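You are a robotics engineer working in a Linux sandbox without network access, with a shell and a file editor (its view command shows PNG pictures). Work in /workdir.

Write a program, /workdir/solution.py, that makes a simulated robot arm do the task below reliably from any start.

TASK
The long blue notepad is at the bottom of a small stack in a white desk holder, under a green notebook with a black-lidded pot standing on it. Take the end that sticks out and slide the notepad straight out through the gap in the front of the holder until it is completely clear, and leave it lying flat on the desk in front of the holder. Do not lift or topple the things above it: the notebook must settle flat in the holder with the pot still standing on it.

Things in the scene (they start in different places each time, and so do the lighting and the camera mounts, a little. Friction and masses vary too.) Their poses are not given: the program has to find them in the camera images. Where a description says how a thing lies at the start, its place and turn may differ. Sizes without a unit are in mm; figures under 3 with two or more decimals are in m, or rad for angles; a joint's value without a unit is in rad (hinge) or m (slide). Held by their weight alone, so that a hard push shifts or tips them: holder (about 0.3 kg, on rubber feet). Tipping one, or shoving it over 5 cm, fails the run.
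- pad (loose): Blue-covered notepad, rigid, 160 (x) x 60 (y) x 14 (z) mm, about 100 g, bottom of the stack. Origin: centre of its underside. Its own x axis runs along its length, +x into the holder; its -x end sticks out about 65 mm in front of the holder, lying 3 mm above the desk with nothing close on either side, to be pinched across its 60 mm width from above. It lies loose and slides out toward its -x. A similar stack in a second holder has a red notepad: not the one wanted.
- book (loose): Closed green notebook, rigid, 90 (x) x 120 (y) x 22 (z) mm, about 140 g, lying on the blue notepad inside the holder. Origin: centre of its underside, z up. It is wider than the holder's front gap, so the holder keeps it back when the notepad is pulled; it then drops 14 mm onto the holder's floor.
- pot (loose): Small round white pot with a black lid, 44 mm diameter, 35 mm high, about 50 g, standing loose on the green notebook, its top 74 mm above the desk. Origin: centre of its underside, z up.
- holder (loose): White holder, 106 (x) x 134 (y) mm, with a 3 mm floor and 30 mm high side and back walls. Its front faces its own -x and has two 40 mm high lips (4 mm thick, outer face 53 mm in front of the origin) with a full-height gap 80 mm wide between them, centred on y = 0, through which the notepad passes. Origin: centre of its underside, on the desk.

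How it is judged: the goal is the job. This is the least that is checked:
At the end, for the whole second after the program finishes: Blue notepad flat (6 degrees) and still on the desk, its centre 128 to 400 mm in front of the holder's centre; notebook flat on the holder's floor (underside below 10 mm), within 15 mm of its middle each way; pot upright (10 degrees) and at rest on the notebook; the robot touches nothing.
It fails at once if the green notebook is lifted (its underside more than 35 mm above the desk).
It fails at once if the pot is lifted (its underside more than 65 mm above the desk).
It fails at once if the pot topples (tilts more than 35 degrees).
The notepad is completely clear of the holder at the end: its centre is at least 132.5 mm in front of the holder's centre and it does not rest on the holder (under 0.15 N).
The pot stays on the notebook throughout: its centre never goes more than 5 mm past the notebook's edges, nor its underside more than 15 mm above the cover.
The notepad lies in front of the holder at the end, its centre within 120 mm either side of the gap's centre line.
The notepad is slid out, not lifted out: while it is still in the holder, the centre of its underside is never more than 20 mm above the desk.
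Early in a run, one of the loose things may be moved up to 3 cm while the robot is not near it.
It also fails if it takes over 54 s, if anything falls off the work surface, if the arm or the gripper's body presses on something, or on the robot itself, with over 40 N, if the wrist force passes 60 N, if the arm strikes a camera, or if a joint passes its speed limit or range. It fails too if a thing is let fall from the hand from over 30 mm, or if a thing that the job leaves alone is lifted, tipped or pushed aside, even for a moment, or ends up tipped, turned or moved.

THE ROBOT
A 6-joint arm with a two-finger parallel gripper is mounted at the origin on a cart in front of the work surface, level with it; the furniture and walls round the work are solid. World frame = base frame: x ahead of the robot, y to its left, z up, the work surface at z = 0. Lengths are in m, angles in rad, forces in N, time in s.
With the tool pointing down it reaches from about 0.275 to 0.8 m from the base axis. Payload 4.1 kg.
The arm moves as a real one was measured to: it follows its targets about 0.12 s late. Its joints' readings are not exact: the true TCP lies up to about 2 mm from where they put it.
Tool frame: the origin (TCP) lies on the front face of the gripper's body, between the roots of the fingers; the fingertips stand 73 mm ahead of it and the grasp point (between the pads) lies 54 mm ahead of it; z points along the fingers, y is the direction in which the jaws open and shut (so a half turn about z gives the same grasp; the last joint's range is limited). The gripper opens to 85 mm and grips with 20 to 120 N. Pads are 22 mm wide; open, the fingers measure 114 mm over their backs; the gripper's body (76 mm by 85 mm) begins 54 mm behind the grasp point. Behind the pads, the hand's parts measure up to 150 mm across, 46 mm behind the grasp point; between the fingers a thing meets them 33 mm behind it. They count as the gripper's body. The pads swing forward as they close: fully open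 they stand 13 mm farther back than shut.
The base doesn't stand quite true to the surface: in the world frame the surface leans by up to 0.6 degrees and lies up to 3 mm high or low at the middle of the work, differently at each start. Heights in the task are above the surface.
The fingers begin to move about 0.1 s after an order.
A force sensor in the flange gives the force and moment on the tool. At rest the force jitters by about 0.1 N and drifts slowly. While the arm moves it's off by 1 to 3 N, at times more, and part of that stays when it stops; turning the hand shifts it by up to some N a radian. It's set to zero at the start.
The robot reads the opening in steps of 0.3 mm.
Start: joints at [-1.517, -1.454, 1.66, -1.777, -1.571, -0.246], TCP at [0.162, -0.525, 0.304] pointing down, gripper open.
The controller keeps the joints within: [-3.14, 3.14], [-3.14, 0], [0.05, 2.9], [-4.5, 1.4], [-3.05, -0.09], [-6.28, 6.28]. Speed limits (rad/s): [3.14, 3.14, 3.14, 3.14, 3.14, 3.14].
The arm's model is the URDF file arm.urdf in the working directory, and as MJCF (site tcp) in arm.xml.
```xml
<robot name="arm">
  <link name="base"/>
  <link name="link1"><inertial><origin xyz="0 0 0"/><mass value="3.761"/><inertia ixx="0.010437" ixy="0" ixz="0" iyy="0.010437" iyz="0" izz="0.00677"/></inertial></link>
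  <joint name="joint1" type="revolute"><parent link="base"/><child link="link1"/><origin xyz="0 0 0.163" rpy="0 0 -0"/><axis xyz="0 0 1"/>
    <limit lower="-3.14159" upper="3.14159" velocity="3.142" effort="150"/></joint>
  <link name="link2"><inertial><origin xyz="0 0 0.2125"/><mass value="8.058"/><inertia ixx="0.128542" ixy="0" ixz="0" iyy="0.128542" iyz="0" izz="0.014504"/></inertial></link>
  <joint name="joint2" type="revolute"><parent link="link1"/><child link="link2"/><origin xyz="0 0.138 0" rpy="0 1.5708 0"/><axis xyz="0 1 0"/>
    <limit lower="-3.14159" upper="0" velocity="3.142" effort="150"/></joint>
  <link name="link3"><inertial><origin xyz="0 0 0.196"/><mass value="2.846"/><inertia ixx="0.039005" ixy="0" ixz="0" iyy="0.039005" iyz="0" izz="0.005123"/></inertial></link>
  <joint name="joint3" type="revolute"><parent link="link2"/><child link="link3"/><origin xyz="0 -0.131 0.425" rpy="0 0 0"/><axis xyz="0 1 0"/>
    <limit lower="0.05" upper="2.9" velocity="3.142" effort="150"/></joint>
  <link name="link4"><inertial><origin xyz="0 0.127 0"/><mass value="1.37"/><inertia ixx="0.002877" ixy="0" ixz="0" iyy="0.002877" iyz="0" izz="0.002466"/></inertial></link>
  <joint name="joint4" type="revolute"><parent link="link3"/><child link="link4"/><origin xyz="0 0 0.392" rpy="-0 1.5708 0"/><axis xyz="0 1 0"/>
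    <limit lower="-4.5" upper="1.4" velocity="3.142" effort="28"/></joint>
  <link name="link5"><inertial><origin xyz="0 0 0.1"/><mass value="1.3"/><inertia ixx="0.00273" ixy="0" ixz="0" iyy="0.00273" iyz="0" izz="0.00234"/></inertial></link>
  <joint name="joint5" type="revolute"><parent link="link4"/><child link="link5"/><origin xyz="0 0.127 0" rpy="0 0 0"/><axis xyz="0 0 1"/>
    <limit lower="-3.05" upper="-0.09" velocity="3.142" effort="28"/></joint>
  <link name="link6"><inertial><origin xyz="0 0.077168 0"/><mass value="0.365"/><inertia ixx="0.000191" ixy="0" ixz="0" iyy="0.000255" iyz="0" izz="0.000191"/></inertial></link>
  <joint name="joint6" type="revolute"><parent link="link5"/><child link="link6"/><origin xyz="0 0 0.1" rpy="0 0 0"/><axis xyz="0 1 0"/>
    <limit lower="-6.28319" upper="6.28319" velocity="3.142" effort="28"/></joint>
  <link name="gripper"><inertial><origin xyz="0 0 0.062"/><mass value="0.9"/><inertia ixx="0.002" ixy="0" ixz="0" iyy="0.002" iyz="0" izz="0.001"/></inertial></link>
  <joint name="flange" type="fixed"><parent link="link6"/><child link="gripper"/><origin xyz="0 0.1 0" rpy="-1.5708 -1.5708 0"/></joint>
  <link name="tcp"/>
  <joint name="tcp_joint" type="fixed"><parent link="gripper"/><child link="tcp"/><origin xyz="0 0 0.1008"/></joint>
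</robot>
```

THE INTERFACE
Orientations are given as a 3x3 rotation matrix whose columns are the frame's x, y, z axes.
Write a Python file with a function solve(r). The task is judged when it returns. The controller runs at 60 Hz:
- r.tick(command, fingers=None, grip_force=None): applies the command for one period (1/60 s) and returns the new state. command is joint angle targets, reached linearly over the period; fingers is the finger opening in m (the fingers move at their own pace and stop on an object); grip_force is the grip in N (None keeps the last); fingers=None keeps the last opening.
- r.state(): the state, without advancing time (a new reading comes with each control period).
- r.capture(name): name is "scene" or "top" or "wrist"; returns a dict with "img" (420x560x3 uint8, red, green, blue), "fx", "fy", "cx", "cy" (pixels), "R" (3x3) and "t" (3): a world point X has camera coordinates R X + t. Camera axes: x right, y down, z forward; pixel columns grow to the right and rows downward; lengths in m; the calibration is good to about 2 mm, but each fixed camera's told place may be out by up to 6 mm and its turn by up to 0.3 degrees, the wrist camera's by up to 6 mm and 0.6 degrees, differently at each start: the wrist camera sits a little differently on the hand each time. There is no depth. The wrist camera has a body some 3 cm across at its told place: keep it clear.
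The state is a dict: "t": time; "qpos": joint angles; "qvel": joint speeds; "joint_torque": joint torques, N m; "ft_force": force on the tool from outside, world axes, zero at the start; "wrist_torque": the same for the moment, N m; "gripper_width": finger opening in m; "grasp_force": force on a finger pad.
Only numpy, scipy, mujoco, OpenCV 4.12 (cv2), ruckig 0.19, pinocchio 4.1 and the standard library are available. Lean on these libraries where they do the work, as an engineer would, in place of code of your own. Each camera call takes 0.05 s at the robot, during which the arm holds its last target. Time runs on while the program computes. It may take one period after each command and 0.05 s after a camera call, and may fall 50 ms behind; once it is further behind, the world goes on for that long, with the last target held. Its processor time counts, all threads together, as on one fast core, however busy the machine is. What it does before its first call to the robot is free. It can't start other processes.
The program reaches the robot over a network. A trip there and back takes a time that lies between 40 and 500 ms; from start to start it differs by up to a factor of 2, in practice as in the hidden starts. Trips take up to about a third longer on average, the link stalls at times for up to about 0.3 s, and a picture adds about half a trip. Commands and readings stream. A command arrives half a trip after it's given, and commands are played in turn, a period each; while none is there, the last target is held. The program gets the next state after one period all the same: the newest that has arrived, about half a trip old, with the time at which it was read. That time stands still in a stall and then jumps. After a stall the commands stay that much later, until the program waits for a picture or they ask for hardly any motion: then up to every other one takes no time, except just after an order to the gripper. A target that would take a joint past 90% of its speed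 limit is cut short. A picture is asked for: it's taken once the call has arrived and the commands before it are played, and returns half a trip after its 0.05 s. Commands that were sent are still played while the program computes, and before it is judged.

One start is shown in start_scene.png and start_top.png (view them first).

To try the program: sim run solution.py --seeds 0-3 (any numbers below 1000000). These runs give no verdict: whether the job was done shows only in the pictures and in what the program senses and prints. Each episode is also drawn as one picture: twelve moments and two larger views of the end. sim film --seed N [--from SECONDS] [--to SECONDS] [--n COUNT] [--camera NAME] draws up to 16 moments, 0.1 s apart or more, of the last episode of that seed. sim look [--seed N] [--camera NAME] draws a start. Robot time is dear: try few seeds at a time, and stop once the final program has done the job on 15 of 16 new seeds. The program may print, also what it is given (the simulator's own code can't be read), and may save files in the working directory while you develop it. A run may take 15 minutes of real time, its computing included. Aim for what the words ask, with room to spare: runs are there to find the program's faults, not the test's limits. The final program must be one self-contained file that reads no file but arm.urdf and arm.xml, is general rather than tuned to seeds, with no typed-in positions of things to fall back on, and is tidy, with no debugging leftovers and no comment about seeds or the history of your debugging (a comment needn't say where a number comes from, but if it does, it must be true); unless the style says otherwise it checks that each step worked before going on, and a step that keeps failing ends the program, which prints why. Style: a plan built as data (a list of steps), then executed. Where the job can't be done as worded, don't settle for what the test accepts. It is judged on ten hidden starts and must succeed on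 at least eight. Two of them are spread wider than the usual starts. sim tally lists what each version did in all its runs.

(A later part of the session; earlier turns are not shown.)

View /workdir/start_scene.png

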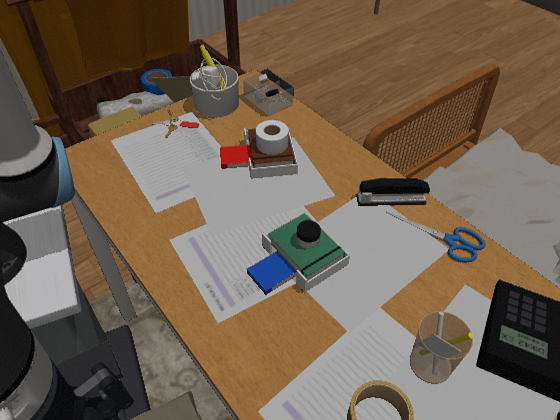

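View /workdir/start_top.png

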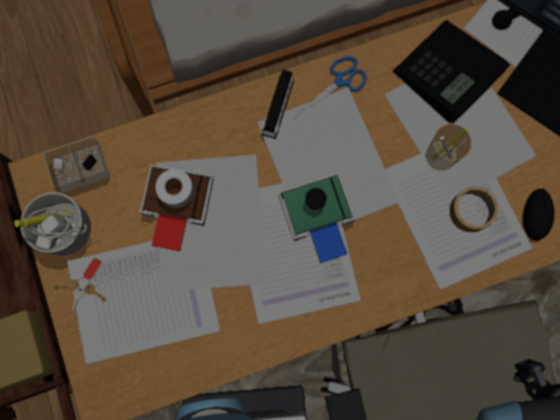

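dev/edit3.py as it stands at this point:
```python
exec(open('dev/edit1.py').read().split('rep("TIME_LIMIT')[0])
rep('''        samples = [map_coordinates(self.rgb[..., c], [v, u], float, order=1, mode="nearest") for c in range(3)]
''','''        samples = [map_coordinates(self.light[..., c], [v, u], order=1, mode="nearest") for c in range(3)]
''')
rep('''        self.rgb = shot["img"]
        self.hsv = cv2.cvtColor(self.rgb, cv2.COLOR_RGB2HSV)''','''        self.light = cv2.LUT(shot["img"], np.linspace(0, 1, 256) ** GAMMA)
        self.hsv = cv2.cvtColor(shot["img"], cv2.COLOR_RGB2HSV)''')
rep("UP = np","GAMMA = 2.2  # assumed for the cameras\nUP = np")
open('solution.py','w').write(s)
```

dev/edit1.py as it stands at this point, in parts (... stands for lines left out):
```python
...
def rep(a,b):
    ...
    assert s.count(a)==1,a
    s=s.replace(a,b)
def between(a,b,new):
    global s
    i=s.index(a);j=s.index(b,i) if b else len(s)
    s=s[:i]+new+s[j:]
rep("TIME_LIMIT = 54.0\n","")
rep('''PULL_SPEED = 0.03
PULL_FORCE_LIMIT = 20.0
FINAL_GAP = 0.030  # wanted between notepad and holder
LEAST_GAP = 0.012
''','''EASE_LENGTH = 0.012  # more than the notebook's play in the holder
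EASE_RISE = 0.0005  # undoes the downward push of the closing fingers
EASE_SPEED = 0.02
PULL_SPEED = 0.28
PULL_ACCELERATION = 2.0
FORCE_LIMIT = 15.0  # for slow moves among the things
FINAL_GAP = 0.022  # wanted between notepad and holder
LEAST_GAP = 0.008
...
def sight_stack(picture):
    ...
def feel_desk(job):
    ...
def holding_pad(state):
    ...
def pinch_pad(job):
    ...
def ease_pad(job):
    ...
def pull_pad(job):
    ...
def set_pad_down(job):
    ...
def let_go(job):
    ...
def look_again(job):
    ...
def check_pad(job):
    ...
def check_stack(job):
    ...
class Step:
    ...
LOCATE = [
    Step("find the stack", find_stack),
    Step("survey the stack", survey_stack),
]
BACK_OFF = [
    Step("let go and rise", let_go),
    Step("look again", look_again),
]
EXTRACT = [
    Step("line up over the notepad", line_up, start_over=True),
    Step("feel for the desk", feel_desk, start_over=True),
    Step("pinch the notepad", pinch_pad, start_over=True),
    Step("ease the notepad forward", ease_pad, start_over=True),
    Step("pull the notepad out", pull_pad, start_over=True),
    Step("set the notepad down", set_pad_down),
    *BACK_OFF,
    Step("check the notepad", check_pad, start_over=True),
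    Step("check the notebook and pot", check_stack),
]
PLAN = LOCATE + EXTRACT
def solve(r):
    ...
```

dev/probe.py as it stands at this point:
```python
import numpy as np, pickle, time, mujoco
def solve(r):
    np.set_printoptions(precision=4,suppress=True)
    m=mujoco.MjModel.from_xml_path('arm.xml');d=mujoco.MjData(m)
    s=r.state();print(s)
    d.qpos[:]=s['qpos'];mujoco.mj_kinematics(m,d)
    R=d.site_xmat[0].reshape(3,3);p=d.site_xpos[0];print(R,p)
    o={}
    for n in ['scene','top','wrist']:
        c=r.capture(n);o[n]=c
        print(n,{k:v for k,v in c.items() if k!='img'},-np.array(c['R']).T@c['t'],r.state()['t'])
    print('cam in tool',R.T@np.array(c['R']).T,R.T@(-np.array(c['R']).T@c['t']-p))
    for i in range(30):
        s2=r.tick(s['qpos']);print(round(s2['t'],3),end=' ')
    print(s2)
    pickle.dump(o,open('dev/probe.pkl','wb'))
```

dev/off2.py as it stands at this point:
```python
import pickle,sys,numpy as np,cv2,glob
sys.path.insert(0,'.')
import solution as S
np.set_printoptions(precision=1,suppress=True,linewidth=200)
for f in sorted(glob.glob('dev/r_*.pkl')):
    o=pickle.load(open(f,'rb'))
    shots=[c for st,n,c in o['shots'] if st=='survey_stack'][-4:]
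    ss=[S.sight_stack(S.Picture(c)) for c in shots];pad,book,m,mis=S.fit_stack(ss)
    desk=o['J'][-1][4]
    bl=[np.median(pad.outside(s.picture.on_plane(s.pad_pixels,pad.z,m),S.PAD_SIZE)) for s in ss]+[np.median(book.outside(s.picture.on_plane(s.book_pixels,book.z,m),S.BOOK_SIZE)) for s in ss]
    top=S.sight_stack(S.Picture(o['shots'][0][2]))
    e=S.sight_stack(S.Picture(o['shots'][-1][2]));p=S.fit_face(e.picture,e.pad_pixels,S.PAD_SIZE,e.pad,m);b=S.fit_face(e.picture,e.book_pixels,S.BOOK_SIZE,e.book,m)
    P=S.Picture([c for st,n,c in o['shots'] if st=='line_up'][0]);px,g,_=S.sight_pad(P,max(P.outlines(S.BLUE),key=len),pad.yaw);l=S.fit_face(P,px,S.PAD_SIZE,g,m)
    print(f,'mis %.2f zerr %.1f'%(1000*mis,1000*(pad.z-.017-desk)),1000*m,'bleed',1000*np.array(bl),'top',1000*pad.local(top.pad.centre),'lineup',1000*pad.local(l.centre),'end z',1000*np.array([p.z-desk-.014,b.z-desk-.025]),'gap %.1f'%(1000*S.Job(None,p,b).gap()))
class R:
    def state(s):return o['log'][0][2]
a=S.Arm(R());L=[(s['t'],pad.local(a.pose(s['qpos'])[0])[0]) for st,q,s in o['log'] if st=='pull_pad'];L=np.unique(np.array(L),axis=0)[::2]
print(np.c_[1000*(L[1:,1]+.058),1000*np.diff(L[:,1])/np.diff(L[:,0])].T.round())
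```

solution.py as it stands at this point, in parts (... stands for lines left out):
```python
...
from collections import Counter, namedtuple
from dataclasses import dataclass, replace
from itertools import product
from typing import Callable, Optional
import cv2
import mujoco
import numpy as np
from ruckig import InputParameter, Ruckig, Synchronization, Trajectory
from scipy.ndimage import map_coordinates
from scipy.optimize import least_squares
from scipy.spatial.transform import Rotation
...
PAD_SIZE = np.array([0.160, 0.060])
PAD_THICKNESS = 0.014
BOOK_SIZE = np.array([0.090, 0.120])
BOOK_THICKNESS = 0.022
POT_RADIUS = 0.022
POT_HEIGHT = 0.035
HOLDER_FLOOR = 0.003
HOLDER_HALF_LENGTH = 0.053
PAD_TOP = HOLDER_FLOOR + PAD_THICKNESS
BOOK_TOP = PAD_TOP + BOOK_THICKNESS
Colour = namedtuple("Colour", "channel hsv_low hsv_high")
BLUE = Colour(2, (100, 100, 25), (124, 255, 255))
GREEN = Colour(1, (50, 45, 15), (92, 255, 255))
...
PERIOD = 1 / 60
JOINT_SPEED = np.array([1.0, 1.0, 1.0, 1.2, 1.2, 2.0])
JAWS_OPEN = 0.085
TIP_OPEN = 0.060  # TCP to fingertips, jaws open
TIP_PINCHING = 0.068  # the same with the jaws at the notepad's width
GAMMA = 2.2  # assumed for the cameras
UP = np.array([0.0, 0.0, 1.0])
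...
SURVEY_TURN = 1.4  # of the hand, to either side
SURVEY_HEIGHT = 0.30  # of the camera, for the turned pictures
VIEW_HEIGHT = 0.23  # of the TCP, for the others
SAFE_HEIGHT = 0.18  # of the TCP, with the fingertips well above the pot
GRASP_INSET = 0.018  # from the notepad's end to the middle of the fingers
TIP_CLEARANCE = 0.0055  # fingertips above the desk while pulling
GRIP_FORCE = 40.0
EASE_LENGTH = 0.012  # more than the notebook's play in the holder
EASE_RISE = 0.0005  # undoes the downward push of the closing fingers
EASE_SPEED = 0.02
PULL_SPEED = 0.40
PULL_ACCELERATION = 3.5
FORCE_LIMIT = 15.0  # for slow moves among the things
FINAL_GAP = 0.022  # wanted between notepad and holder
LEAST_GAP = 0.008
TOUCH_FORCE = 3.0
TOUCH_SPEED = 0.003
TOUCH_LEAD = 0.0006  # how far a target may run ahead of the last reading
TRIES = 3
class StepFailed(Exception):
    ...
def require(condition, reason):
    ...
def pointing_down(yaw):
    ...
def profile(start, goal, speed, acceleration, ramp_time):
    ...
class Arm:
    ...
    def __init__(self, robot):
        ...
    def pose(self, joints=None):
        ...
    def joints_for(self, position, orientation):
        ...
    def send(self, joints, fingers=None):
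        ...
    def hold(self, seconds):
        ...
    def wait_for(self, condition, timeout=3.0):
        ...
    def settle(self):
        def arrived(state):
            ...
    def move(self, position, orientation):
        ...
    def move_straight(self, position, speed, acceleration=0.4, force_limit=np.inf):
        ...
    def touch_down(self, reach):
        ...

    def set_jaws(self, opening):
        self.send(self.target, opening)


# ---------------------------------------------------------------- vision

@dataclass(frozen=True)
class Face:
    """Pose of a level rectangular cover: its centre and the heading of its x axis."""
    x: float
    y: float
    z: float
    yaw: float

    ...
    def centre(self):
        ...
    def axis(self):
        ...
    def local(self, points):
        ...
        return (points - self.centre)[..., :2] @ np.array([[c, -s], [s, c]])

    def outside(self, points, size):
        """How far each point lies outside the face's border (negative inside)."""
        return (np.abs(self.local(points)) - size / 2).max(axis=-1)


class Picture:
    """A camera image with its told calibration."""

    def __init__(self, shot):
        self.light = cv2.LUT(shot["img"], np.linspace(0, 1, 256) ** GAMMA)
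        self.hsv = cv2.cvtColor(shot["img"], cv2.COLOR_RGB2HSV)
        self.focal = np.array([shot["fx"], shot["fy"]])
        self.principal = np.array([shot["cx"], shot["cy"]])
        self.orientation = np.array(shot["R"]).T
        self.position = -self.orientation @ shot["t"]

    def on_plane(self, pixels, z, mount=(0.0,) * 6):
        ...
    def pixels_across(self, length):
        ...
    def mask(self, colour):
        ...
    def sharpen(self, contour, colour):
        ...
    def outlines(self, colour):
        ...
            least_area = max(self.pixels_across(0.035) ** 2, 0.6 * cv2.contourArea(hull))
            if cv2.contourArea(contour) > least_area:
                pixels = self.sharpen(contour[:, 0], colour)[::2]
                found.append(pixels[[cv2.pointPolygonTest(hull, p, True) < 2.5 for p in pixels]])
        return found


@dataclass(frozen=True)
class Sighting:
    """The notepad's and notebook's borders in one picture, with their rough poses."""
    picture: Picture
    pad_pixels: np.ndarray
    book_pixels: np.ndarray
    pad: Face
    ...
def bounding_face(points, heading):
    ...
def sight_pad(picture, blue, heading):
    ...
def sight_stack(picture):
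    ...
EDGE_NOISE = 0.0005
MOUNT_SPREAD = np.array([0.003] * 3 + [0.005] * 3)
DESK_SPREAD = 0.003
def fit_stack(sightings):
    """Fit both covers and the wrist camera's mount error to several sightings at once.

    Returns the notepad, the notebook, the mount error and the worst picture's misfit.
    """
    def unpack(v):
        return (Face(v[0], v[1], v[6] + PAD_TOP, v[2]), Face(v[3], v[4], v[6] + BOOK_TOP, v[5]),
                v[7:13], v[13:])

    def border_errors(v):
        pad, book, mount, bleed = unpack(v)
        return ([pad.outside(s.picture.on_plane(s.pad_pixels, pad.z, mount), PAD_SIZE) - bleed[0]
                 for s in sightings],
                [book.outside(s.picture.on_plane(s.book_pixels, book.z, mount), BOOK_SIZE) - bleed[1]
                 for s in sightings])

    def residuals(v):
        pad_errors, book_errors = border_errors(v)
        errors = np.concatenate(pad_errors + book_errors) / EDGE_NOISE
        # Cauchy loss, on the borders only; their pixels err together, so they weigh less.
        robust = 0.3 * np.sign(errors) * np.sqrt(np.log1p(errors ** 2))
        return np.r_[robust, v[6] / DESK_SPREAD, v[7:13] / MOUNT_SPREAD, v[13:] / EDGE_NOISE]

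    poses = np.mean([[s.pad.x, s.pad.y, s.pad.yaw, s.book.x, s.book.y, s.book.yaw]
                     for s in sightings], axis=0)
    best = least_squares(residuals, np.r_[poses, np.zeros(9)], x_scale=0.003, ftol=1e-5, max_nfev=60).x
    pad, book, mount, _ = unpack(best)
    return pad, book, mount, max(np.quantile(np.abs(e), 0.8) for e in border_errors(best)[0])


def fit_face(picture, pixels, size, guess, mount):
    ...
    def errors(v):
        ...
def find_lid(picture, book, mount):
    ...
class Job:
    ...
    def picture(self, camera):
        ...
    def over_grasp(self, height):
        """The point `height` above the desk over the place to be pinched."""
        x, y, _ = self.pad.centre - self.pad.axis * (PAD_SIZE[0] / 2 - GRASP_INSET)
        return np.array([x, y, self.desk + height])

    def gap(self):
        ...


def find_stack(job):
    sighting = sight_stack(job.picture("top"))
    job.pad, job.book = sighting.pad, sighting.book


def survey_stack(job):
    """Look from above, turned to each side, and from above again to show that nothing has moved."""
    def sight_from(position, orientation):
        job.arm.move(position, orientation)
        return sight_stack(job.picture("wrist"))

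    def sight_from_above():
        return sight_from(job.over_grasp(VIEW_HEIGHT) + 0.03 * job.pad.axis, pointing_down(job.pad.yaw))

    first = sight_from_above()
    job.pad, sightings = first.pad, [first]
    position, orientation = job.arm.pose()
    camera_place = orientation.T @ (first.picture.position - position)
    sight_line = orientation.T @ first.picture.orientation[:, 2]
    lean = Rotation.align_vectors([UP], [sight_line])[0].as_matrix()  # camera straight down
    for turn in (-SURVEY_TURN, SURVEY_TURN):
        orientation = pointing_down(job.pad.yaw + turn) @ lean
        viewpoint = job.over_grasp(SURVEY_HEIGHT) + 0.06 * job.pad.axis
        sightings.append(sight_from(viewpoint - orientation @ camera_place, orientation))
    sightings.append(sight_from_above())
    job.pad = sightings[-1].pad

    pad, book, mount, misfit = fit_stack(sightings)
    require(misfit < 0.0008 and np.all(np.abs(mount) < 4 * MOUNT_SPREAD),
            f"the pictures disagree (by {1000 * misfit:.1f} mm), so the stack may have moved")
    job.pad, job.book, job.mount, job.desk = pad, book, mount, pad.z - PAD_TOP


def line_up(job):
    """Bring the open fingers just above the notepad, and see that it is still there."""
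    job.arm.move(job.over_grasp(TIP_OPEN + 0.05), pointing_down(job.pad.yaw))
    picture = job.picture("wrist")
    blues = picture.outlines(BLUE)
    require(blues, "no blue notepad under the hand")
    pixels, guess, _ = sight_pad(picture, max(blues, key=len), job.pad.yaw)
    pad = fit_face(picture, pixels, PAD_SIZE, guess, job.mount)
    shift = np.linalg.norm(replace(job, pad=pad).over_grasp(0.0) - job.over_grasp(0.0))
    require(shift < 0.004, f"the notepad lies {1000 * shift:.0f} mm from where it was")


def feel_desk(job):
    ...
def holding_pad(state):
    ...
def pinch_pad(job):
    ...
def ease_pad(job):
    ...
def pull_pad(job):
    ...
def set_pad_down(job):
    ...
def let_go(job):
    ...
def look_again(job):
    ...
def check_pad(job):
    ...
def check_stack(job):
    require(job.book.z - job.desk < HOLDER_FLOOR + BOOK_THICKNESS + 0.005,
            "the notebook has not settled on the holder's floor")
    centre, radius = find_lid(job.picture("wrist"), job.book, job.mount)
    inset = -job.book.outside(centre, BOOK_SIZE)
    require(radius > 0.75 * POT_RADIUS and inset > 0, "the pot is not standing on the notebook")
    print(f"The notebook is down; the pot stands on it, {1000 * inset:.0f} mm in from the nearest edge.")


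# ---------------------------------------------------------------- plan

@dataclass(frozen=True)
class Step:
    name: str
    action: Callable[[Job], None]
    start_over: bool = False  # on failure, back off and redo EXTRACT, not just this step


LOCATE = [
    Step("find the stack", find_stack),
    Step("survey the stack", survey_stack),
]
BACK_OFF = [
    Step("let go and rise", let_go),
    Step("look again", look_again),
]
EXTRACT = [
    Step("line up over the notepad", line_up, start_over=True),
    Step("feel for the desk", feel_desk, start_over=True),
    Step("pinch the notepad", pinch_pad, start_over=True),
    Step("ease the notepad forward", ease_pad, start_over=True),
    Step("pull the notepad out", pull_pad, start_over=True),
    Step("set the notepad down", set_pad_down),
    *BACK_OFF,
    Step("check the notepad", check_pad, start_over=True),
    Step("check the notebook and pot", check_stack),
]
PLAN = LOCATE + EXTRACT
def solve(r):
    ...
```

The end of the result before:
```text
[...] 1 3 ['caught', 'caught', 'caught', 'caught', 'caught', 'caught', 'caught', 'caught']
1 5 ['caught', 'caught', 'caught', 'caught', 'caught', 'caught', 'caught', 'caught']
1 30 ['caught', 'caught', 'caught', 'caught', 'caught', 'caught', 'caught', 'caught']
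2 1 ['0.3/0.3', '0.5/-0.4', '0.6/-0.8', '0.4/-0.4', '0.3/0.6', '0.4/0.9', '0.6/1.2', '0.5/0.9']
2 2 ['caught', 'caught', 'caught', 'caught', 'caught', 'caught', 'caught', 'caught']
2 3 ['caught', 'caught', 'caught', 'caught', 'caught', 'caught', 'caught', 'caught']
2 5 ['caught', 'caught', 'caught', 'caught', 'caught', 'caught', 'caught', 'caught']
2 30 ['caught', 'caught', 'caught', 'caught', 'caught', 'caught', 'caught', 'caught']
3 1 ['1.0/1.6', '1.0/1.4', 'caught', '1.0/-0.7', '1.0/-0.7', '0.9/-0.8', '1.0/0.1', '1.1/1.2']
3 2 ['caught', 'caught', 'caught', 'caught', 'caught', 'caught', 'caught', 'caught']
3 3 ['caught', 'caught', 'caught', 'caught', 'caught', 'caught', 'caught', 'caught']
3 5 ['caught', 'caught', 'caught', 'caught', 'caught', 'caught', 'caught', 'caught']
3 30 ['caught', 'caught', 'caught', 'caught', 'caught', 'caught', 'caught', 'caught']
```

```bash
cd /workdir; cat > dev/edit5.py <<'E'
exec(open('dev/edit1.py').read().split('rep("TIME_LIMIT')[0])
rep("misfit < 0.0008","misfit < 0.0011")
rep('''    blues = picture.outlines(BLUE)
    require(blues, "no blue notepad under the hand")
    pixels, guess, _ = sight_pad(picture, max(blues, key=len), job.pad.yaw)
''','''    seen = [sight_pad(picture, blue, job.pad.yaw) for blue in picture.outlines(BLUE)]
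    require(seen, "no blue notepad under the hand")
    pixels, guess, _ = min(seen, key=lambda patch: np.linalg.norm(patch[1].centre - job.pad.centre))
''')
open('solution.py','w').write(s)
E
python dev/edit5.py
mkdir -p dev/looks; for s in $(seq 20 49); do f=$(sim look --seed $s --camera top | sed 's/picture: //'); mv $f dev/looks/$s.png; done
cat > dev/off3.py <<'E'
import pickle,sys,numpy as np,cv2,glob
sys.path.insert(0,'.')
import solution as S
np.set_printoptions(precision=2,suppress=True,linewidth=200)
rng=np.random.default_rng(0)
G=[(1,1,1),(.45,.45,.45),(1.5,1.5,1.5),(1.15,1,.8),(.85,1,1.18),(.92,1.05,.92)]
def alt(c,g,img=None):
    i=c['img'] if img is None else img
    return S.Picture({**c,'img':np.uint8(np.clip(i*np.array(g)+rng.normal(0,1.5,i.shape),0,255))})
top=pickle.load(open('dev/probe.pkl','rb'))['top'];A=[]
for f in sorted(glob.glob('dev/looks/*.png')):
    im=cv2.imread(f)[...,::-1];P=[]
    for g in G:
        try:p=S.sight_stack(alt(top,g,im)).pad;P.append([p.x,p.y,p.yaw])
        except S.StepFailed:print(f,g,'fail')
    A.append(np.r_[P[0],np.ptp(P,axis=0)*[1000,1000,57]])
print(np.min(A,0),np.max(A,0))
for f in sorted(glob.glob('dev/r_*.pkl')):
    o=pickle.load(open(f,'rb'));out=[]
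    for g in G:
        try:
            p,b,m,mis=S.fit_stack([S.sight_stack(alt(c,g)) for st,n,c in o['shots'] if st=='survey_stack'][-4:])
            out.append([1000*p.x,1000*p.y,1000*p.z,57*p.yaw,1000*b.x,1000*mis])
        except S.StepFailed:print(f,g,'fail')
    print(f,np.ptp(out,axis=0)[:5],np.array(out)[:,5])
E
python dev/off3.py
cat > dev/fault.py <<'E'

_n=Counter()
def _inject(st):
    def f(job):
        _n[st.name]+=1
        left=job.book is not None and job.book.y>-.1
        if st.action is pull_pad and _n[st.name]==1 and left:
            job.arm.move_straight(job.arm.pose()[0]-.05*job.pad.axis,.2,2);raise StepFailed('INJECTED slip half way')
        if st.action is line_up and _n[st.name]==1 and not left:
            job.pad=replace(job.pad,x=job.pad.x-.015,y=job.pad.y+.025);job.book=replace(job.book,x=job.book.x-.015,y=job.book.y+.025)
        st.action(job)
    f.__name__=st.action.__name__
    return replace(st,action=f)
PLAN[:]=[_inject(s) for s in PLAN]
E
cat solution.py dev/fault.py > dev/flt.py; sim run dev/flt.py --seeds 5-6
```

```text
dev/looks/21.png (1.15, 1, 0.8) fail
dev/looks/25.png (1.15, 1, 0.8) fail
dev/looks/34.png (1.15, 1, 0.8) fail
dev/looks/35.png (1.15, 1, 0.8) fail
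dev/looks/36.png (1.15, 1, 0.8) fail
dev/looks/38.png (1.15, 1, 0.8) fail
dev/looks/42.png (1.15, 1, 0.8) fail
dev/looks/48.png (0.92, 1.05, 0.92) fail
[ 0.49 -0.34 -0.36  0.41  0.33  0.24] [0.65 0.19 0.26 4.87 3.52 2.86]
dev/r_34915.pkl [0.43 0.33 0.46 0.41 0.44] [0.39 0.58 0.53 0.27 2.95 0.34]
dev/r_37457.pkl [0.37 0.14 2.22 0.08 0.26] [0.39 0.66 0.28 0.37 1.18 0.31]
dev/r_44212.pkl [1.25 0.18 4.31 0.16 0.37] [0.39 0.61 0.45 0.32 2.73 0.6 ]
dev/r_45008.pkl [0.33 0.31 0.95 0.24 0.5 ] [0.34 0.38 0.34 0.35 0.46 0.29]
dev/r_58024.pkl [0.49 0.19 1.31 0.44 0.66] [0.85 1.04 0.88 0.47 3.05 0.52]
dev/r_58475.pkl (1.15, 1, 0.8) fail
dev/r_58475.pkl [0.61 0.33 0.72 0.2  0.97] [0.21 0.25 0.31 0.21 0.24]
dev/r_60197.pkl [0.5  0.28 1.53 0.18 0.38] [0.29 0.52 0.32 0.25 2.44 0.23]
dev/r_63375.pkl [0.66 0.14 1.79 0.13 0.34] [0.41 0.72 0.45 0.36 1.93 0.36]
dev/r_80880.pkl [0.25 0.23 0.81 0.18 0.28] [0.58 0.8  0.5  0.33 2.68 0.4 ]
seed 5: ran (36.98 s)
  peaks (forces smoothed over 0.04 s; joint_speed as a share of its limit): {'wrist_N': 14.66, 'joint_speed': 0.63}
  printed:
    Step 'line up over the notepad' failed (try 1 of 3): the notepad lies 30 mm from where it was.
    The notepad lies about 17 mm clear of the holder.
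    The notebook is down; the pot stands on it, 36 mm in from the nearest edge.
seed 6: ran (38.58 s)
  peaks (forces smoothed over 0.04 s; joint_speed as a share of its limit): {'wrist_N': 15.5, 'joint_speed': 0.63}
  printed:
    Step 'pull the notepad out' failed (try 1 of 3): INJECTED slip half way.
    The notepad lies about 23 mm clear of the holder.
    The notebook is down; the pot stands on it, 13 mm in from the nearest edge.
seed 5 drawn, picture: /workdir/pics/film_19_5.png
seed 6 drawn, picture: /workdir/pics/film_19_6.png
2 run
```

```bash
cd /workdir; cat > dev/edit6.py <<'E'
exec(open('dev/edit1.py').read().split('rep("TIME_LIMIT')[0])
rep('''        self.light = cv2.LUT(shot["img"], np.linspace(0, 1, 256) ** GAMMA)
        self.hsv = cv2.cvtColor(shot["img"], cv2.COLOR_RGB2HSV)''','''        image = white_balanced(shot["img"])
        self.light = cv2.LUT(image, np.linspace(0, 1, 256) ** GAMMA)
        self.hsv = cv2.cvtColor(image, cv2.COLOR_RGB2HSV)''')
rep('''class Picture:''','''def white_balanced(image):
    """Take out the light's tint, judged from the whitest pixels."""
    whiteness = image.min(axis=2)
    white = image[whiteness >= np.quantile(whiteness, 0.99)].mean(axis=0)
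    return np.uint8(image * (white.min() / white).clip(0.6) + 0.5)


class Picture:''')
rep('''    pad, book, mount, misfit = fit_stack(sightings)
    require(misfit < 0.0011 and np.all(np.abs(mount) < 4 * MOUNT_SPREAD),
            f"the pictures disagree (by {1000 * misfit:.1f} mm), so the stack may have moved")
''','''    pad, book, mount, misfit = fit_stack(sightings)
    require(misfit < 0.001 and np.all(np.abs(mount) < 4 * MOUNT_SPREAD), "the pictures do not agree")
    before, after = (fit_face(s.picture, s.pad_pixels, PAD_SIZE, pad, mount) for s in (first, sightings[-1]))
    require_unmoved(before, after, 0.002)
''')
rep("max(np.quantile(np.abs(e), 0.8) for","max(np.median(np.abs(e)) for")
rep('''    pad = fit_face(picture, pixels, PAD_SIZE, guess, job.mount)
    shift = np.linalg.norm(replace(job, pad=pad).over_grasp(0.0) - job.over_grasp(0.0))
    require(shift < 0.004, f"the notepad lies {1000 * shift:.0f} mm from where it was")
''','''    require_unmoved(job.pad, fit_face(picture, pixels, PAD_SIZE, guess, job.mount), 0.004)
''')
rep('''        x, y, _ = self.pad.centre - self.pad.axis * (PAD_SIZE[0] / 2 - GRASP_INSET)
        return np.array([x, y, self.desk + height])
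''','''        return np.append(grasp_place(self.pad), self.desk + height)
''')
rep('''@dataclass
class Job:''','''def grasp_place(pad):
    return (pad.centre - pad.axis * (PAD_SIZE[0] / 2 - GRASP_INSET))[:2]


def require_unmoved(before, after, tolerance):
    shift = np.linalg.norm(grasp_place(after) - grasp_place(before))
    require(shift < tolerance, f"the notepad lies {1000 * shift:.0f} mm from where it was")


@dataclass
class Job:''')
open('solution.py','w').write(s)
E
python dev/edit6.py
python - <<'E'
t=open('/workdir/dev/off3.py').read()
t=t.replace("p,b,m,mis=S.fit_stack([S.sight_stack(alt(c,g)) for st,n,c in o['shots'] if st=='survey_stack'][-4:])","""ss=[S.sight_stack(alt(c,g)) for st,n,c in o['shots'] if st=='survey_stack'][-4:];p,b,m,mis=S.fit_stack(ss)
            u,v=[S.grasp_place(S.fit_face(s.picture,s.pad_pixels,S.PAD_SIZE,p,m)) for s in(ss[0],ss[-1])]
            P=alt([c for st,n,c in o['shots'] if st=='line_up'][0],g);px,gs,_=S.sight_pad(P,max(P.outlines(S.BLUE),key=len),p.yaw);l=S.grasp_place(S.fit_face(P,px,S.PAD_SIZE,gs,m))""").replace("1000*mis])","1000*mis,1000*np.linalg.norm(u-v),1000*np.linalg.norm(l-S.grasp_place(p))])").replace("np.array(out)[:,5]","np.max(out,0)[5:]")
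open('/workdir/dev/off3.py','w').write(t)
E
python dev/off3.py; cat solution.py
```

```text
[ 0.49 -0.34 -0.36  0.15  0.28  0.17] [0.65 0.19 0.27 1.41 1.78 1.51]
dev/r_34915.pkl [0.17 0.34 0.22 0.22 0.23] [0.33 0.57 1.67]
dev/r_37457.pkl [0.07 0.04 0.17 0.06 0.09] [0.29 0.35 0.47]
dev/r_44212.pkl [0.15 0.21 1.04 0.13 0.07] [0.37 1.04 0.99]
dev/r_45008.pkl [0.16 0.31 0.35 0.17 0.2 ] [0.22 0.34 0.63]
dev/r_58024.pkl [0.23 0.05 1.04 0.07 0.06] [0.45 0.78 2.29]
dev/r_58475.pkl [0.56 0.27 0.69 0.15 0.79] [0.21 0.65 0.83]
dev/r_60197.pkl [0.4  0.29 1.22 0.11 0.35] [0.4  0.86 1.8 ]
dev/r_63375.pkl [0.14 0.03 0.59 0.08 0.08] [0.31 0.81 0.25]
dev/r_80880.pkl [0.23 0.17 0.28 0.1  0.12] [0.37 1.05 0.51]
"""Slide the blue notepad out from under the notebook and leave it on the desk.

The top camera finds the stack. Four wrist pictures, taken with the hand turned
differently, give the poses of notepad and notebook together with the error of
the wrist camera's mount. The fingertips feel for the desk, pinch the notepad,
draw it out along its own axis and set it down by touch. PLAN, at the end of
the file, lists the steps. Units: m, rad, N, s.
"""
from collections import Counter, namedtuple
from dataclasses import dataclass, replace
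from itertools import product
from typing import Callable, Optional

import cv2
import mujoco
import numpy as np
from ruckig import InputParameter, Ruckig, Synchronization, Trajectory
from scipy.ndimage import map_coordinates
from scipy.optimize import least_squares
from scipy.spatial.transform import Rotation

# The things.
PAD_SIZE = np.array([0.160, 0.060])
PAD_THICKNESS = 0.014
BOOK_SIZE = np.array([0.090, 0.120])
BOOK_THICKNESS = 0.022
POT_RADIUS = 0.022
POT_HEIGHT = 0.035
HOLDER_FLOOR = 0.003
HOLDER_HALF_LENGTH = 0.053
PAD_TOP = HOLDER_FLOOR + PAD_THICKNESS
BOOK_TOP = PAD_TOP + BOOK_THICKNESS
Colour = namedtuple("Colour", "channel hsv_low hsv_high")
BLUE = Colour(2, (100, 100, 25), (124, 255, 255))
GREEN = Colour(1, (50, 45, 15), (92, 255, 255))

# The robot.
PERIOD = 1 / 60
JOINT_SPEED = np.array([1.0, 1.0, 1.0, 1.2, 1.2, 2.0])
JAWS_OPEN = 0.085
TIP_OPEN = 0.060  # TCP to fingertips, jaws open
TIP_PINCHING = 0.068  # the same with the jaws at the notepad's width
GAMMA = 2.2  # assumed for the cameras
UP = np.array([0.0, 0.0, 1.0])

# The job.
SURVEY_TURN = 1.4  # of the hand, to either side
SURVEY_HEIGHT = 0.30  # of the camera, for the turned pictures
VIEW_HEIGHT = 0.23  # of the TCP, for the others
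SAFE_HEIGHT = 0.18  # of the TCP, with the fingertips well above the pot
GRASP_INSET = 0.018  # from the notepad's end to the middle of the fingers
TIP_CLEARANCE = 0.0055  # fingertips above the desk while pulling
GRIP_FORCE = 40.0
EASE_LENGTH = 0.012  # more than the notebook's play in the holder
EASE_RISE = 0.0005  # undoes the downward push of the closing fingers
EASE_SPEED = 0.02
PULL_SPEED = 0.40
PULL_ACCELERATION = 3.5
FORCE_LIMIT = 15.0  # for slow moves among the things
FINAL_GAP = 0.022  # wanted between notepad and holder
LEAST_GAP = 0.008
TOUCH_FORCE = 3.0
TOUCH_SPEED = 0.003
TOUCH_LEAD = 0.0006  # how far a target may run ahead of the last reading
TRIES = 3


class StepFailed(Exception):
    """A step did not do what it should; the message says why."""


def require(condition, reason):
    if not condition:
        raise StepFailed(reason)


# ---------------------------------------------------------------- motion

def pointing_down(yaw):
    """Tool orientation with the fingers down and the x axis heading `yaw`."""
    return Rotation.from_euler("ZX", [yaw, np.pi]).as_matrix()


def profile(start, goal, speed, acceleration, ramp_time):
    """A jerk-limited straight move from rest to rest, one sample per period."""
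    request = InputParameter(len(start))
    request.current_position = list(start)
    request.target_position = list(goal)
    request.max_velocity = list(speed)
    request.max_acceleration = list(acceleration)
    request.max_jerk = [a / ramp_time for a in acceleration]
    request.synchronization = Synchronization.Phase
    path = Trajectory(len(start))
    Ruckig(len(start)).calculate(request, path)
    times = np.append(np.arange(PERIOD, path.duration, PERIOD), path.duration)
    return [np.array(path.at_time(t)[0]) for t in times]


class Arm:
    """Kinematics and moves, allowing for readings that arrive late."""

    def __init__(self, robot):
        self.model = mujoco.MjModel.from_xml_path("arm.xml")
        self.data = mujoco.MjData(self.model)
        self.robot = robot
        self.state = robot.state()
        self.target = np.array(self.state["qpos"])

    def pose(self, joints=None):
        """TCP position and orientation at `joints`, by default the last target."""
        self.data.qpos[:] = self.target if joints is None else joints
        mujoco.mj_kinematics(self.model, self.data)
        tcp = self.data.site("tcp")
        return tcp.xpos.copy(), tcp.xmat.reshape(3, 3).copy()

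    def joints_for(self, position, orientation):
        """Newton inverse kinematics, from the present posture swung round to face the goal."""
        joints = self.target.copy()
        here = self.pose()[0]
        joints[0] += np.arctan2(position[1], position[0]) - np.arctan2(here[1], here[0])
        jacobian = np.zeros((6, 6))
        for _ in range(100):
            p, R = self.pose(joints)
            error = np.r_[position - p, Rotation.from_matrix(orientation @ R.T).as_rotvec()]
            if np.abs(error).max() < 1e-6:
                return joints
            mujoco.mj_comPos(self.model, self.data)
            mujoco.mj_jacSite(self.model, self.data, jacobian[:3], jacobian[3:],
                              self.model.site("tcp").id)
            step = np.linalg.solve(jacobian, error)
            step *= min(1.0, 0.2 / np.abs(step).max())
            joints = np.clip(joints + step, *self.model.jnt_range.T)
        raise StepFailed(f"the arm cannot reach {np.round(position, 3)}")

    def send(self, joints, fingers=None):
        self.target = joints
        self.state = self.robot.tick(joints, fingers, None if fingers is None else GRIP_FORCE)

    def hold(self, seconds):
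        """Stand still, and return the mean force on the tool meanwhile."""
        forces = []
        for _ in range(round(seconds / PERIOD)):
            self.send(self.target)
            forces.append(self.state["ft_force"])
        return np.mean(forces, axis=0)

    def wait_for(self, condition, timeout=3.0):
        """Stand still until `condition(state)` holds; False if it never does."""
        for _ in range(round(timeout / PERIOD)):
            self.send(self.target)
            if condition(self.state):
                return True
        return False

    def settle(self):
        def arrived(state):
            return (np.abs(state["qpos"] - self.target).max() < 0.001
                    and np.abs(state["qvel"]).max() < 0.008)
        require(self.wait_for(arrived), "the arm did not reach its target")

    def move(self, position, orientation):
        """Free move in joint space."""
        goal = self.joints_for(position, orientation)
        for joints in profile(self.target, goal, JOINT_SPEED, 2.5 * JOINT_SPEED, 0.17):
            self.send(joints)
        self.settle()

    def move_straight(self, position, speed, acceleration=0.4, force_limit=np.inf):
        """Straight move, given up if the force changes by more than `force_limit`."""
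        start, orientation = self.pose()
        length = max(np.linalg.norm(position - start), 1e-6)
        force_before = np.array(self.state["ft_force"])
        for (travel,) in profile([0.0], [length], [speed], [acceleration], 0.06):
            self.send(self.joints_for(start + (position - start) * travel / length, orientation))
            force = np.linalg.norm(self.state["ft_force"] - force_before)
            if force > force_limit:
                self.move_straight(self.pose(self.state["qpos"])[0], speed)
                raise StepFailed(f"the hand met a force of {force:.0f} N")
        self.settle()

    def touch_down(self, reach):
        """Creep down at most `reach` until something resists; return the TCP's height there.

        The target stays within TOUCH_LEAD of the last reading, which bounds the
        force however late the readings are.
        """
        force_before = self.hold(0.2)[2]
        position, orientation = self.pose()
        lowest = position[2] - reach
        deadline = self.state["t"] + 15.0
        while position[2] > lowest and self.state["t"] < deadline:
            height = self.pose(self.state["qpos"])[0][2]
            if self.state["ft_force"][2] - force_before > TOUCH_FORCE:
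                position[2] = height
                self.send(self.joints_for(position, orientation))
                return height
            position[2] -= np.clip(position[2] - height + TOUCH_LEAD, 0, TOUCH_SPEED * PERIOD)
            self.send(self.joints_for(position, orientation))
        raise StepFailed("felt no desk where it should be")

    def set_jaws(self, opening):
        self.send(self.target, opening)


# ---------------------------------------------------------------- vision

@dataclass(frozen=True)
class Face:
    """Pose of a level rectangular cover: its centre and the heading of its x axis."""
    x: float
    y: float
    z: float
    yaw: float

    @property
    def centre(self):
        return np.array([self.x, self.y, self.z])

    @property
    def axis(self):
        return np.array([np.cos(self.yaw), np.sin(self.yaw), 0.0])

    def local(self, points):
        """World points as (x, y) in the face's frame."""
        c, s = np.cos(self.yaw), np.sin(self.yaw)
        return (points - self.centre)[..., :2] @ np.array([[c, -s], [s, c]])

    def outside(self, points, size):
        """How far each point lies outside the face's border (negative inside)."""
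        return (np.abs(self.local(points)) - size / 2).max(axis=-1)


def white_balanced(image):
    """Take out the light's tint, judged from the whitest pixels."""
    whiteness = image.min(axis=2)
    white = image[whiteness >= np.quantile(whiteness, 0.99)].mean(axis=0)
    return np.uint8(image * (white.min() / white).clip(0.6) + 0.5)


class Picture:
    """A camera image with its told calibration."""

    def __init__(self, shot):
        image = white_balanced(shot["img"])
        self.light = cv2.LUT(image, np.linspace(0, 1, 256) ** GAMMA)
        self.hsv = cv2.cvtColor(image, cv2.COLOR_RGB2HSV)
        self.focal = np.array([shot["fx"], shot["fy"]])
        self.principal = np.array([shot["cx"], shot["cy"]])
        self.orientation = np.array(shot["R"]).T
        self.position = -self.orientation @ shot["t"]

    def on_plane(self, pixels, z, mount=(0.0,) * 6):
        """World points at height `z`; `mount` is the camera's shift and turn in its own axes."""
        origin = self.position + self.orientation @ mount[:3]
        orientation = self.orientation @ Rotation.from_rotvec(mount[3:]).as_matrix()
        rays = np.c_[(pixels - self.principal) / self.focal, np.ones(len(pixels))] @ orientation.T
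        return origin + rays * ((z - origin[2]) / rays[:, 2:])

    def pixels_across(self, length):
        """Rough image size of a length on the desk, as an odd number of pixels."""
        return int(length * self.focal[0] / self.position[2]) | 1

    def mask(self, colour):
        return cv2.inRange(self.hsv, colour.hsv_low, colour.hsv_high)

    def sharpen(self, contour, colour):
        """Move each point of an outer contour to where the colour fades fastest across it."""
        along = np.roll(contour, -3, axis=0) - np.roll(contour, 3, axis=0)
        outward = along[:, ::-1] * [-1, 1] / np.linalg.norm(along, axis=1, keepdims=True).clip(1)
        offsets = np.arange(-3.0, 4.1, 0.5)
        u, v = np.moveaxis(contour[:, None] + offsets[:, None] * outward[:, None], 2, 0)
        samples = [map_coordinates(self.light[..., c], [v, u], order=1, mode="nearest") for c in range(3)]
        fade = -np.gradient(samples[colour.channel] - np.mean(samples, axis=0), axis=1)
        weights = (fade - 0.3 * fade.max(axis=1, keepdims=True)).clip(1e-9)
        return contour + outward * (weights @ offsets / weights.sum(axis=1))[:, None]

    def outlines(self, colour):
        """Border pixels of each broad patch of a colour, leaving out the dents in it."""
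        speck, band = (np.ones((self.pixels_across(size),) * 2, np.uint8) for size in (0.005, 0.013))
        mask = cv2.morphologyEx(self.mask(colour), cv2.MORPH_OPEN, speck)
        mask = cv2.morphologyEx(mask, cv2.MORPH_CLOSE, band)
        found = []
        for contour in cv2.findContours(mask, cv2.RETR_EXTERNAL, cv2.CHAIN_APPROX_NONE)[0]:
            hull = cv2.convexHull(contour)
            least_area = max(self.pixels_across(0.035) ** 2, 0.6 * cv2.contourArea(hull))
            if cv2.contourArea(contour) > least_area:
                pixels = self.sharpen(contour[:, 0], colour)[::2]
                found.append(pixels[[cv2.pointPolygonTest(hull, p, True) < 2.5 for p in pixels]])
        return found


@dataclass(frozen=True)
class Sighting:
    """The notepad's and notebook's borders in one picture, with their rough poses."""
    picture: Picture
    pad_pixels: np.ndarray
    book_pixels: np.ndarray
    pad: Face
    book: Face


def bounding_face(points, heading):
    """Smallest rectangle round level points, its x axis nearest `heading`; and its size."""
    (x, y), _, degrees = cv2.minAreaRect(np.float32(1000 * points[:, :2]))
    yaw = heading + (np.radians(degrees) - heading + np.pi / 4) % (np.pi / 2) - np.pi / 4
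    face = Face(x / 1000, y / 1000, points[0, 2], yaw)
    return face, np.ptp(face.local(points), axis=0)


def sight_pad(picture, blue, heading):
    """Read a blue outline as the notepad's outer end: its own border, rough pose and width."""
    points = picture.on_plane(blue, PAD_TOP)
    shown, (length, width) = bounding_face(points, heading)
    x, y, _ = shown.centre + shown.axis * (PAD_SIZE[0] - length) / 2
    # Where the blue ends at the notebook, it is not the notepad's own border.
    own = shown.local(points)[:, 0] < length / 2 - 0.010
    return blue[own], replace(shown, x=x, y=y), width


def sight_stack(picture):
    """Pick the blue and green patches that look most like the notepad in line with the notebook."""
    candidates = []
    for blue, green in product(picture.outlines(BLUE), picture.outlines(GREEN)):
        book_points = picture.on_plane(green, BOOK_TOP)
        dx, dy, _ = bounding_face(book_points, 0.0)[0].centre - picture.on_plane(blue, PAD_TOP).mean(axis=0)
        book, book_size = bounding_face(book_points, np.arctan2(dy, dx))
        pad_pixels, pad, width = sight_pad(picture, blue, book.yaw)
        misfit = (abs(width - PAD_SIZE[1]) + np.abs(book_size - BOOK_SIZE).sum()
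                  + abs(book.local(pad.centre)[1]) / 2)
        if misfit < 0.08 and np.hypot(dx, dy) < 0.25:
            candidates.append((misfit, Sighting(picture, pad_pixels, green, pad, book)))
    require(candidates, "no blue notepad by a green notebook in the picture")
    return min(candidates, key=lambda candidate: candidate[0])[1]


EDGE_NOISE = 0.0005
MOUNT_SPREAD = np.array([0.003] * 3 + [0.005] * 3)
DESK_SPREAD = 0.003


def fit_stack(sightings):
    """Fit both covers and the wrist camera's mount error to several sightings at once.

    Returns the notepad, the notebook, the mount error and the worst picture's misfit.
    """
    def unpack(v):
        return (Face(v[0], v[1], v[6] + PAD_TOP, v[2]), Face(v[3], v[4], v[6] + BOOK_TOP, v[5]),
                v[7:13], v[13:])

    def border_errors(v):
        pad, book, mount, bleed = unpack(v)
        return ([pad.outside(s.picture.on_plane(s.pad_pixels, pad.z, mount), PAD_SIZE) - bleed[0]
                 for s in sightings],
                [book.outside(s.picture.on_plane(s.book_pixels, book.z, mount), BOOK_SIZE) - bleed[1]
                 for s in sightings])

    def residuals(v):
        pad_errors, book_errors = border_errors(v)
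        errors = np.concatenate(pad_errors + book_errors) / EDGE_NOISE
        # Cauchy loss, on the borders only; their pixels err together, so they weigh less.
        robust = 0.3 * np.sign(errors) * np.sqrt(np.log1p(errors ** 2))
        return np.r_[robust, v[6] / DESK_SPREAD, v[7:13] / MOUNT_SPREAD, v[13:] / EDGE_NOISE]

    poses = np.mean([[s.pad.x, s.pad.y, s.pad.yaw, s.book.x, s.book.y, s.book.yaw]
                     for s in sightings], axis=0)
    best = least_squares(residuals, np.r_[poses, np.zeros(9)], x_scale=0.003, ftol=1e-5, max_nfev=60).x
    pad, book, mount, _ = unpack(best)
    return pad, book, mount, max(np.median(np.abs(e)) for e in border_errors(best)[0])


def fit_face(picture, pixels, size, guess, mount):
    """Fit one cover to its border in one picture, its height from its apparent size."""
    def errors(v):
        return Face(*v).outside(picture.on_plane(pixels, v[2], mount), size)

    fit = least_squares(errors, np.r_[guess.centre, guess.yaw], loss="soft_l1",
                        f_scale=EDGE_NOISE, x_scale=0.003, gtol=None, ftol=1e-5, max_nfev=60)
    require(np.median(np.abs(fit.fun)) < 0.002, "an outline has not the shape expected")
    return Face(*fit.x)


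def find_lid(picture, book, mount):
    """Centre and radius of the largest black disc at the lid's height over the notebook."""
    green = picture.mask(GREEN)
    brightness = picture.hsv[..., 2]
    dark = brightness < 0.7 * np.quantile(brightness[green > 0], 0.9)
    rows, columns = np.nonzero(dark & (cv2.medianBlur(green, 7) == 0))
    points = picture.on_plane(np.c_[columns, rows], book.z + POT_HEIGHT, mount)
    mask = np.zeros(brightness.shape, np.uint8)
    mask[rows, columns] = book.outside(points, BOOK_SIZE) < POT_RADIUS
    require(mask.any(), "no black lid over the notebook")
    depths = (points - picture.position) @ picture.orientation[:, 2]
    radii = cv2.distanceTransform(mask, cv2.DIST_L2, 5)[rows, columns] * depths / picture.focal[0]
    return points[radii.argmax()], radii.max()


# ---------------------------------------------------------------- steps

def grasp_place(pad):
    return (pad.centre - pad.axis * (PAD_SIZE[0] / 2 - GRASP_INSET))[:2]


def require_unmoved(before, after, tolerance):
    shift = np.linalg.norm(grasp_place(after) - grasp_place(before))
    require(shift < tolerance, f"the notepad lies {1000 * shift:.0f} mm from where it was")


@dataclass
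class Job:
    """The arm and what is known so far. Each step raises StepFailed unless it worked."""
    arm: Arm
    pad: Optional[Face] = None
    book: Optional[Face] = None
    mount: Optional[np.ndarray] = None
    desk: float = 0.0
    desk_felt: bool = False

    def picture(self, camera):
        return Picture(self.arm.robot.capture(camera))

    def over_grasp(self, height):
        """The point `height` above the desk over the place to be pinched."""
        return np.append(grasp_place(self.pad), self.desk + height)

    def gap(self):
        """From the notepad's inner end to the holder's front, the notebook marking its middle."""
        return self.pad.local(self.book.centre)[0] - PAD_SIZE[0] / 2 - HOLDER_HALF_LENGTH


def find_stack(job):
    sighting = sight_stack(job.picture("top"))
    job.pad, job.book = sighting.pad, sighting.book


def survey_stack(job):
    """Look from above, turned to each side, and from above again to show that nothing has moved."""
    def sight_from(position, orientation):
        job.arm.move(position, orientation)
        return sight_stack(job.picture("wrist"))

    def sight_from_above():
        return sight_from(job.over_grasp(VIEW_HEIGHT) + 0.03 * job.pad.axis, pointing_down(job.pad.yaw))

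    first = sight_from_above()
    job.pad, sightings = first.pad, [first]
    position, orientation = job.arm.pose()
    camera_place = orientation.T @ (first.picture.position - position)
    sight_line = orientation.T @ first.picture.orientation[:, 2]
    lean = Rotation.align_vectors([UP], [sight_line])[0].as_matrix()  # camera straight down
    for turn in (-SURVEY_TURN, SURVEY_TURN):
        orientation = pointing_down(job.pad.yaw + turn) @ lean
        viewpoint = job.over_grasp(SURVEY_HEIGHT) + 0.06 * job.pad.axis
        sightings.append(sight_from(viewpoint - orientation @ camera_place, orientation))
    sightings.append(sight_from_above())
    job.pad = sightings[-1].pad

    pad, book, mount, misfit = fit_stack(sightings)
    require(misfit < 0.001 and np.all(np.abs(mount) < 4 * MOUNT_SPREAD), "the pictures do not agree")
    before, after = (fit_face(s.picture, s.pad_pixels, PAD_SIZE, pad, mount) for s in (first, sightings[-1]))
    require_unmoved(before, after, 0.002)
    job.pad, job.book, job.mount, job.desk = pad, book, mount, pad.z - PAD_TOP


def line_up(job):
    """Bring the open fingers just above the notepad, and see that it is still there."""
    job.arm.move(job.over_grasp(TIP_OPEN + 0.05), pointing_down(job.pad.yaw))
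    picture = job.picture("wrist")
    seen = [sight_pad(picture, blue, job.pad.yaw) for blue in picture.outlines(BLUE)]
    require(seen, "no blue notepad under the hand")
    pixels, guess, _ = min(seen, key=lambda patch: np.linalg.norm(patch[1].centre - job.pad.centre))
    require_unmoved(job.pad, fit_face(picture, pixels, PAD_SIZE, guess, job.mount), 0.004)


def feel_desk(job):
    """Touch the desk with the open fingers, one on each side of the notepad."""
    if not job.desk_felt:
        job.arm.move_straight(job.over_grasp(TIP_OPEN + 0.006), 0.05, force_limit=FORCE_LIMIT)
        job.desk = job.arm.touch_down(0.015) - TIP_OPEN
        job.desk_felt = True


def holding_pad(state):
    return abs(state["gripper_width"] - PAD_SIZE[1]) < 0.004 and state["grasp_force"] > GRIP_FORCE / 4


def pinch_pad(job):
    job.arm.move_straight(job.over_grasp(TIP_PINCHING + TIP_CLEARANCE), 0.05)
    job.arm.set_jaws(PAD_SIZE[1] - 0.010)
    require(job.arm.wait_for(holding_pad), "the fingers did not close on the notepad")
    job.arm.hold(0.2)


def ease_pad(job):
    """Start slowly: this shows that the notepad slides, and brings the notebook gently to the lips."""
    goal = job.arm.pose()[0] - EASE_LENGTH * job.pad.axis + EASE_RISE * UP
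    job.arm.move_straight(goal, EASE_SPEED, force_limit=FORCE_LIMIT)
    require(holding_pad(job.arm.state), "the notepad slipped out of the fingers")


def pull_pad(job):
    """One brisk stroke: the notebook tilts as the notepad leaves, and the pot slides while it does."""
    length = max(FINAL_GAP - job.gap() - EASE_LENGTH, 0.0)
    job.arm.move_straight(job.arm.pose()[0] - length * job.pad.axis, PULL_SPEED, PULL_ACCELERATION)
    require(holding_pad(job.arm.state), "the notepad slipped out of the fingers")


def set_pad_down(job):
    job.arm.touch_down(TIP_CLEARANCE + 0.004)


def let_go(job):
    opening = PAD_SIZE[1] + 0.016
    job.arm.set_jaws(opening)
    require(job.arm.wait_for(lambda state: state["gripper_width"] > opening - 0.002),
            "the fingers did not open")
    position = job.arm.pose()[0]
    position[2] = max(position[2], job.desk + SAFE_HEIGHT)
    job.arm.move_straight(position, 0.15)
    job.arm.set_jaws(JAWS_OPEN)


def look_again(job):
    """Find notepad and notebook anew from above, however far the notepad has come out."""
    x, y, _ = job.book.centre - 0.10 * job.pad.axis
    job.arm.move(np.array([x, y, job.desk + VIEW_HEIGHT + 0.04]), pointing_down(job.pad.yaw))
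    seen = sight_stack(job.picture("wrist"))
    job.pad = fit_face(seen.picture, seen.pad_pixels, PAD_SIZE, seen.pad, job.mount)
    job.book = fit_face(seen.picture, seen.book_pixels, BOOK_SIZE, seen.book, job.mount)


def check_pad(job):
    require(job.gap() > LEAST_GAP, f"the notepad is only {1000 * job.gap():.0f} mm clear of the holder")
    print(f"The notepad lies about {1000 * job.gap():.0f} mm clear of the holder.")


def check_stack(job):
    require(job.book.z - job.desk < HOLDER_FLOOR + BOOK_THICKNESS + 0.005,
            "the notebook has not settled on the holder's floor")
    centre, radius = find_lid(job.picture("wrist"), job.book, job.mount)
    inset = -job.book.outside(centre, BOOK_SIZE)
    require(radius > 0.75 * POT_RADIUS and inset > 0, "the pot is not standing on the notebook")
    print(f"The notebook is down; the pot stands on it, {1000 * inset:.0f} mm in from the nearest edge.")


# ---------------------------------------------------------------- plan

@dataclass(frozen=True)
class Step:
    name: str
    action: Callable[[Job], None]
    start_over: bool = False  # on failure, back off and redo EXTRACT, not just this step


LOCATE = [
    Step("find the stack", find_stack),
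    Step("survey the stack", survey_stack),
]
BACK_OFF = [
    Step("let go and rise", let_go),
    Step("look again", look_again),
]
EXTRACT = [
    Step("line up over the notepad", line_up, start_over=True),
    Step("feel for the desk", feel_desk, start_over=True),
    Step("pinch the notepad", pinch_pad, start_over=True),
    Step("ease the notepad forward", ease_pad, start_over=True),
    Step("pull the notepad out", pull_pad, start_over=True),
    Step("set the notepad down", set_pad_down),
    *BACK_OFF,
    Step("check the notepad", check_pad, start_over=True),
    Step("check the notebook and pot", check_stack),
]
PLAN = LOCATE + EXTRACT


def solve(r):
    cv2.setNumThreads(1)
    job = Job(Arm(r))
    steps, failures = list(PLAN), Counter()
    while steps:
        step = steps.pop(0)
        try:
            step.action(job)
        except StepFailed as reason:
            failures[step] += 1
            print(f"Step '{step.name}' failed (try {failures[step]} of {TRIES}): {reason}.")
            if failures[step] == TRIES:
                print("Giving up.")
                job.arm.set_jaws(JAWS_OPEN)
                return
            steps = BACK_OFF + EXTRACT if step.start_over else [step] + steps
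```

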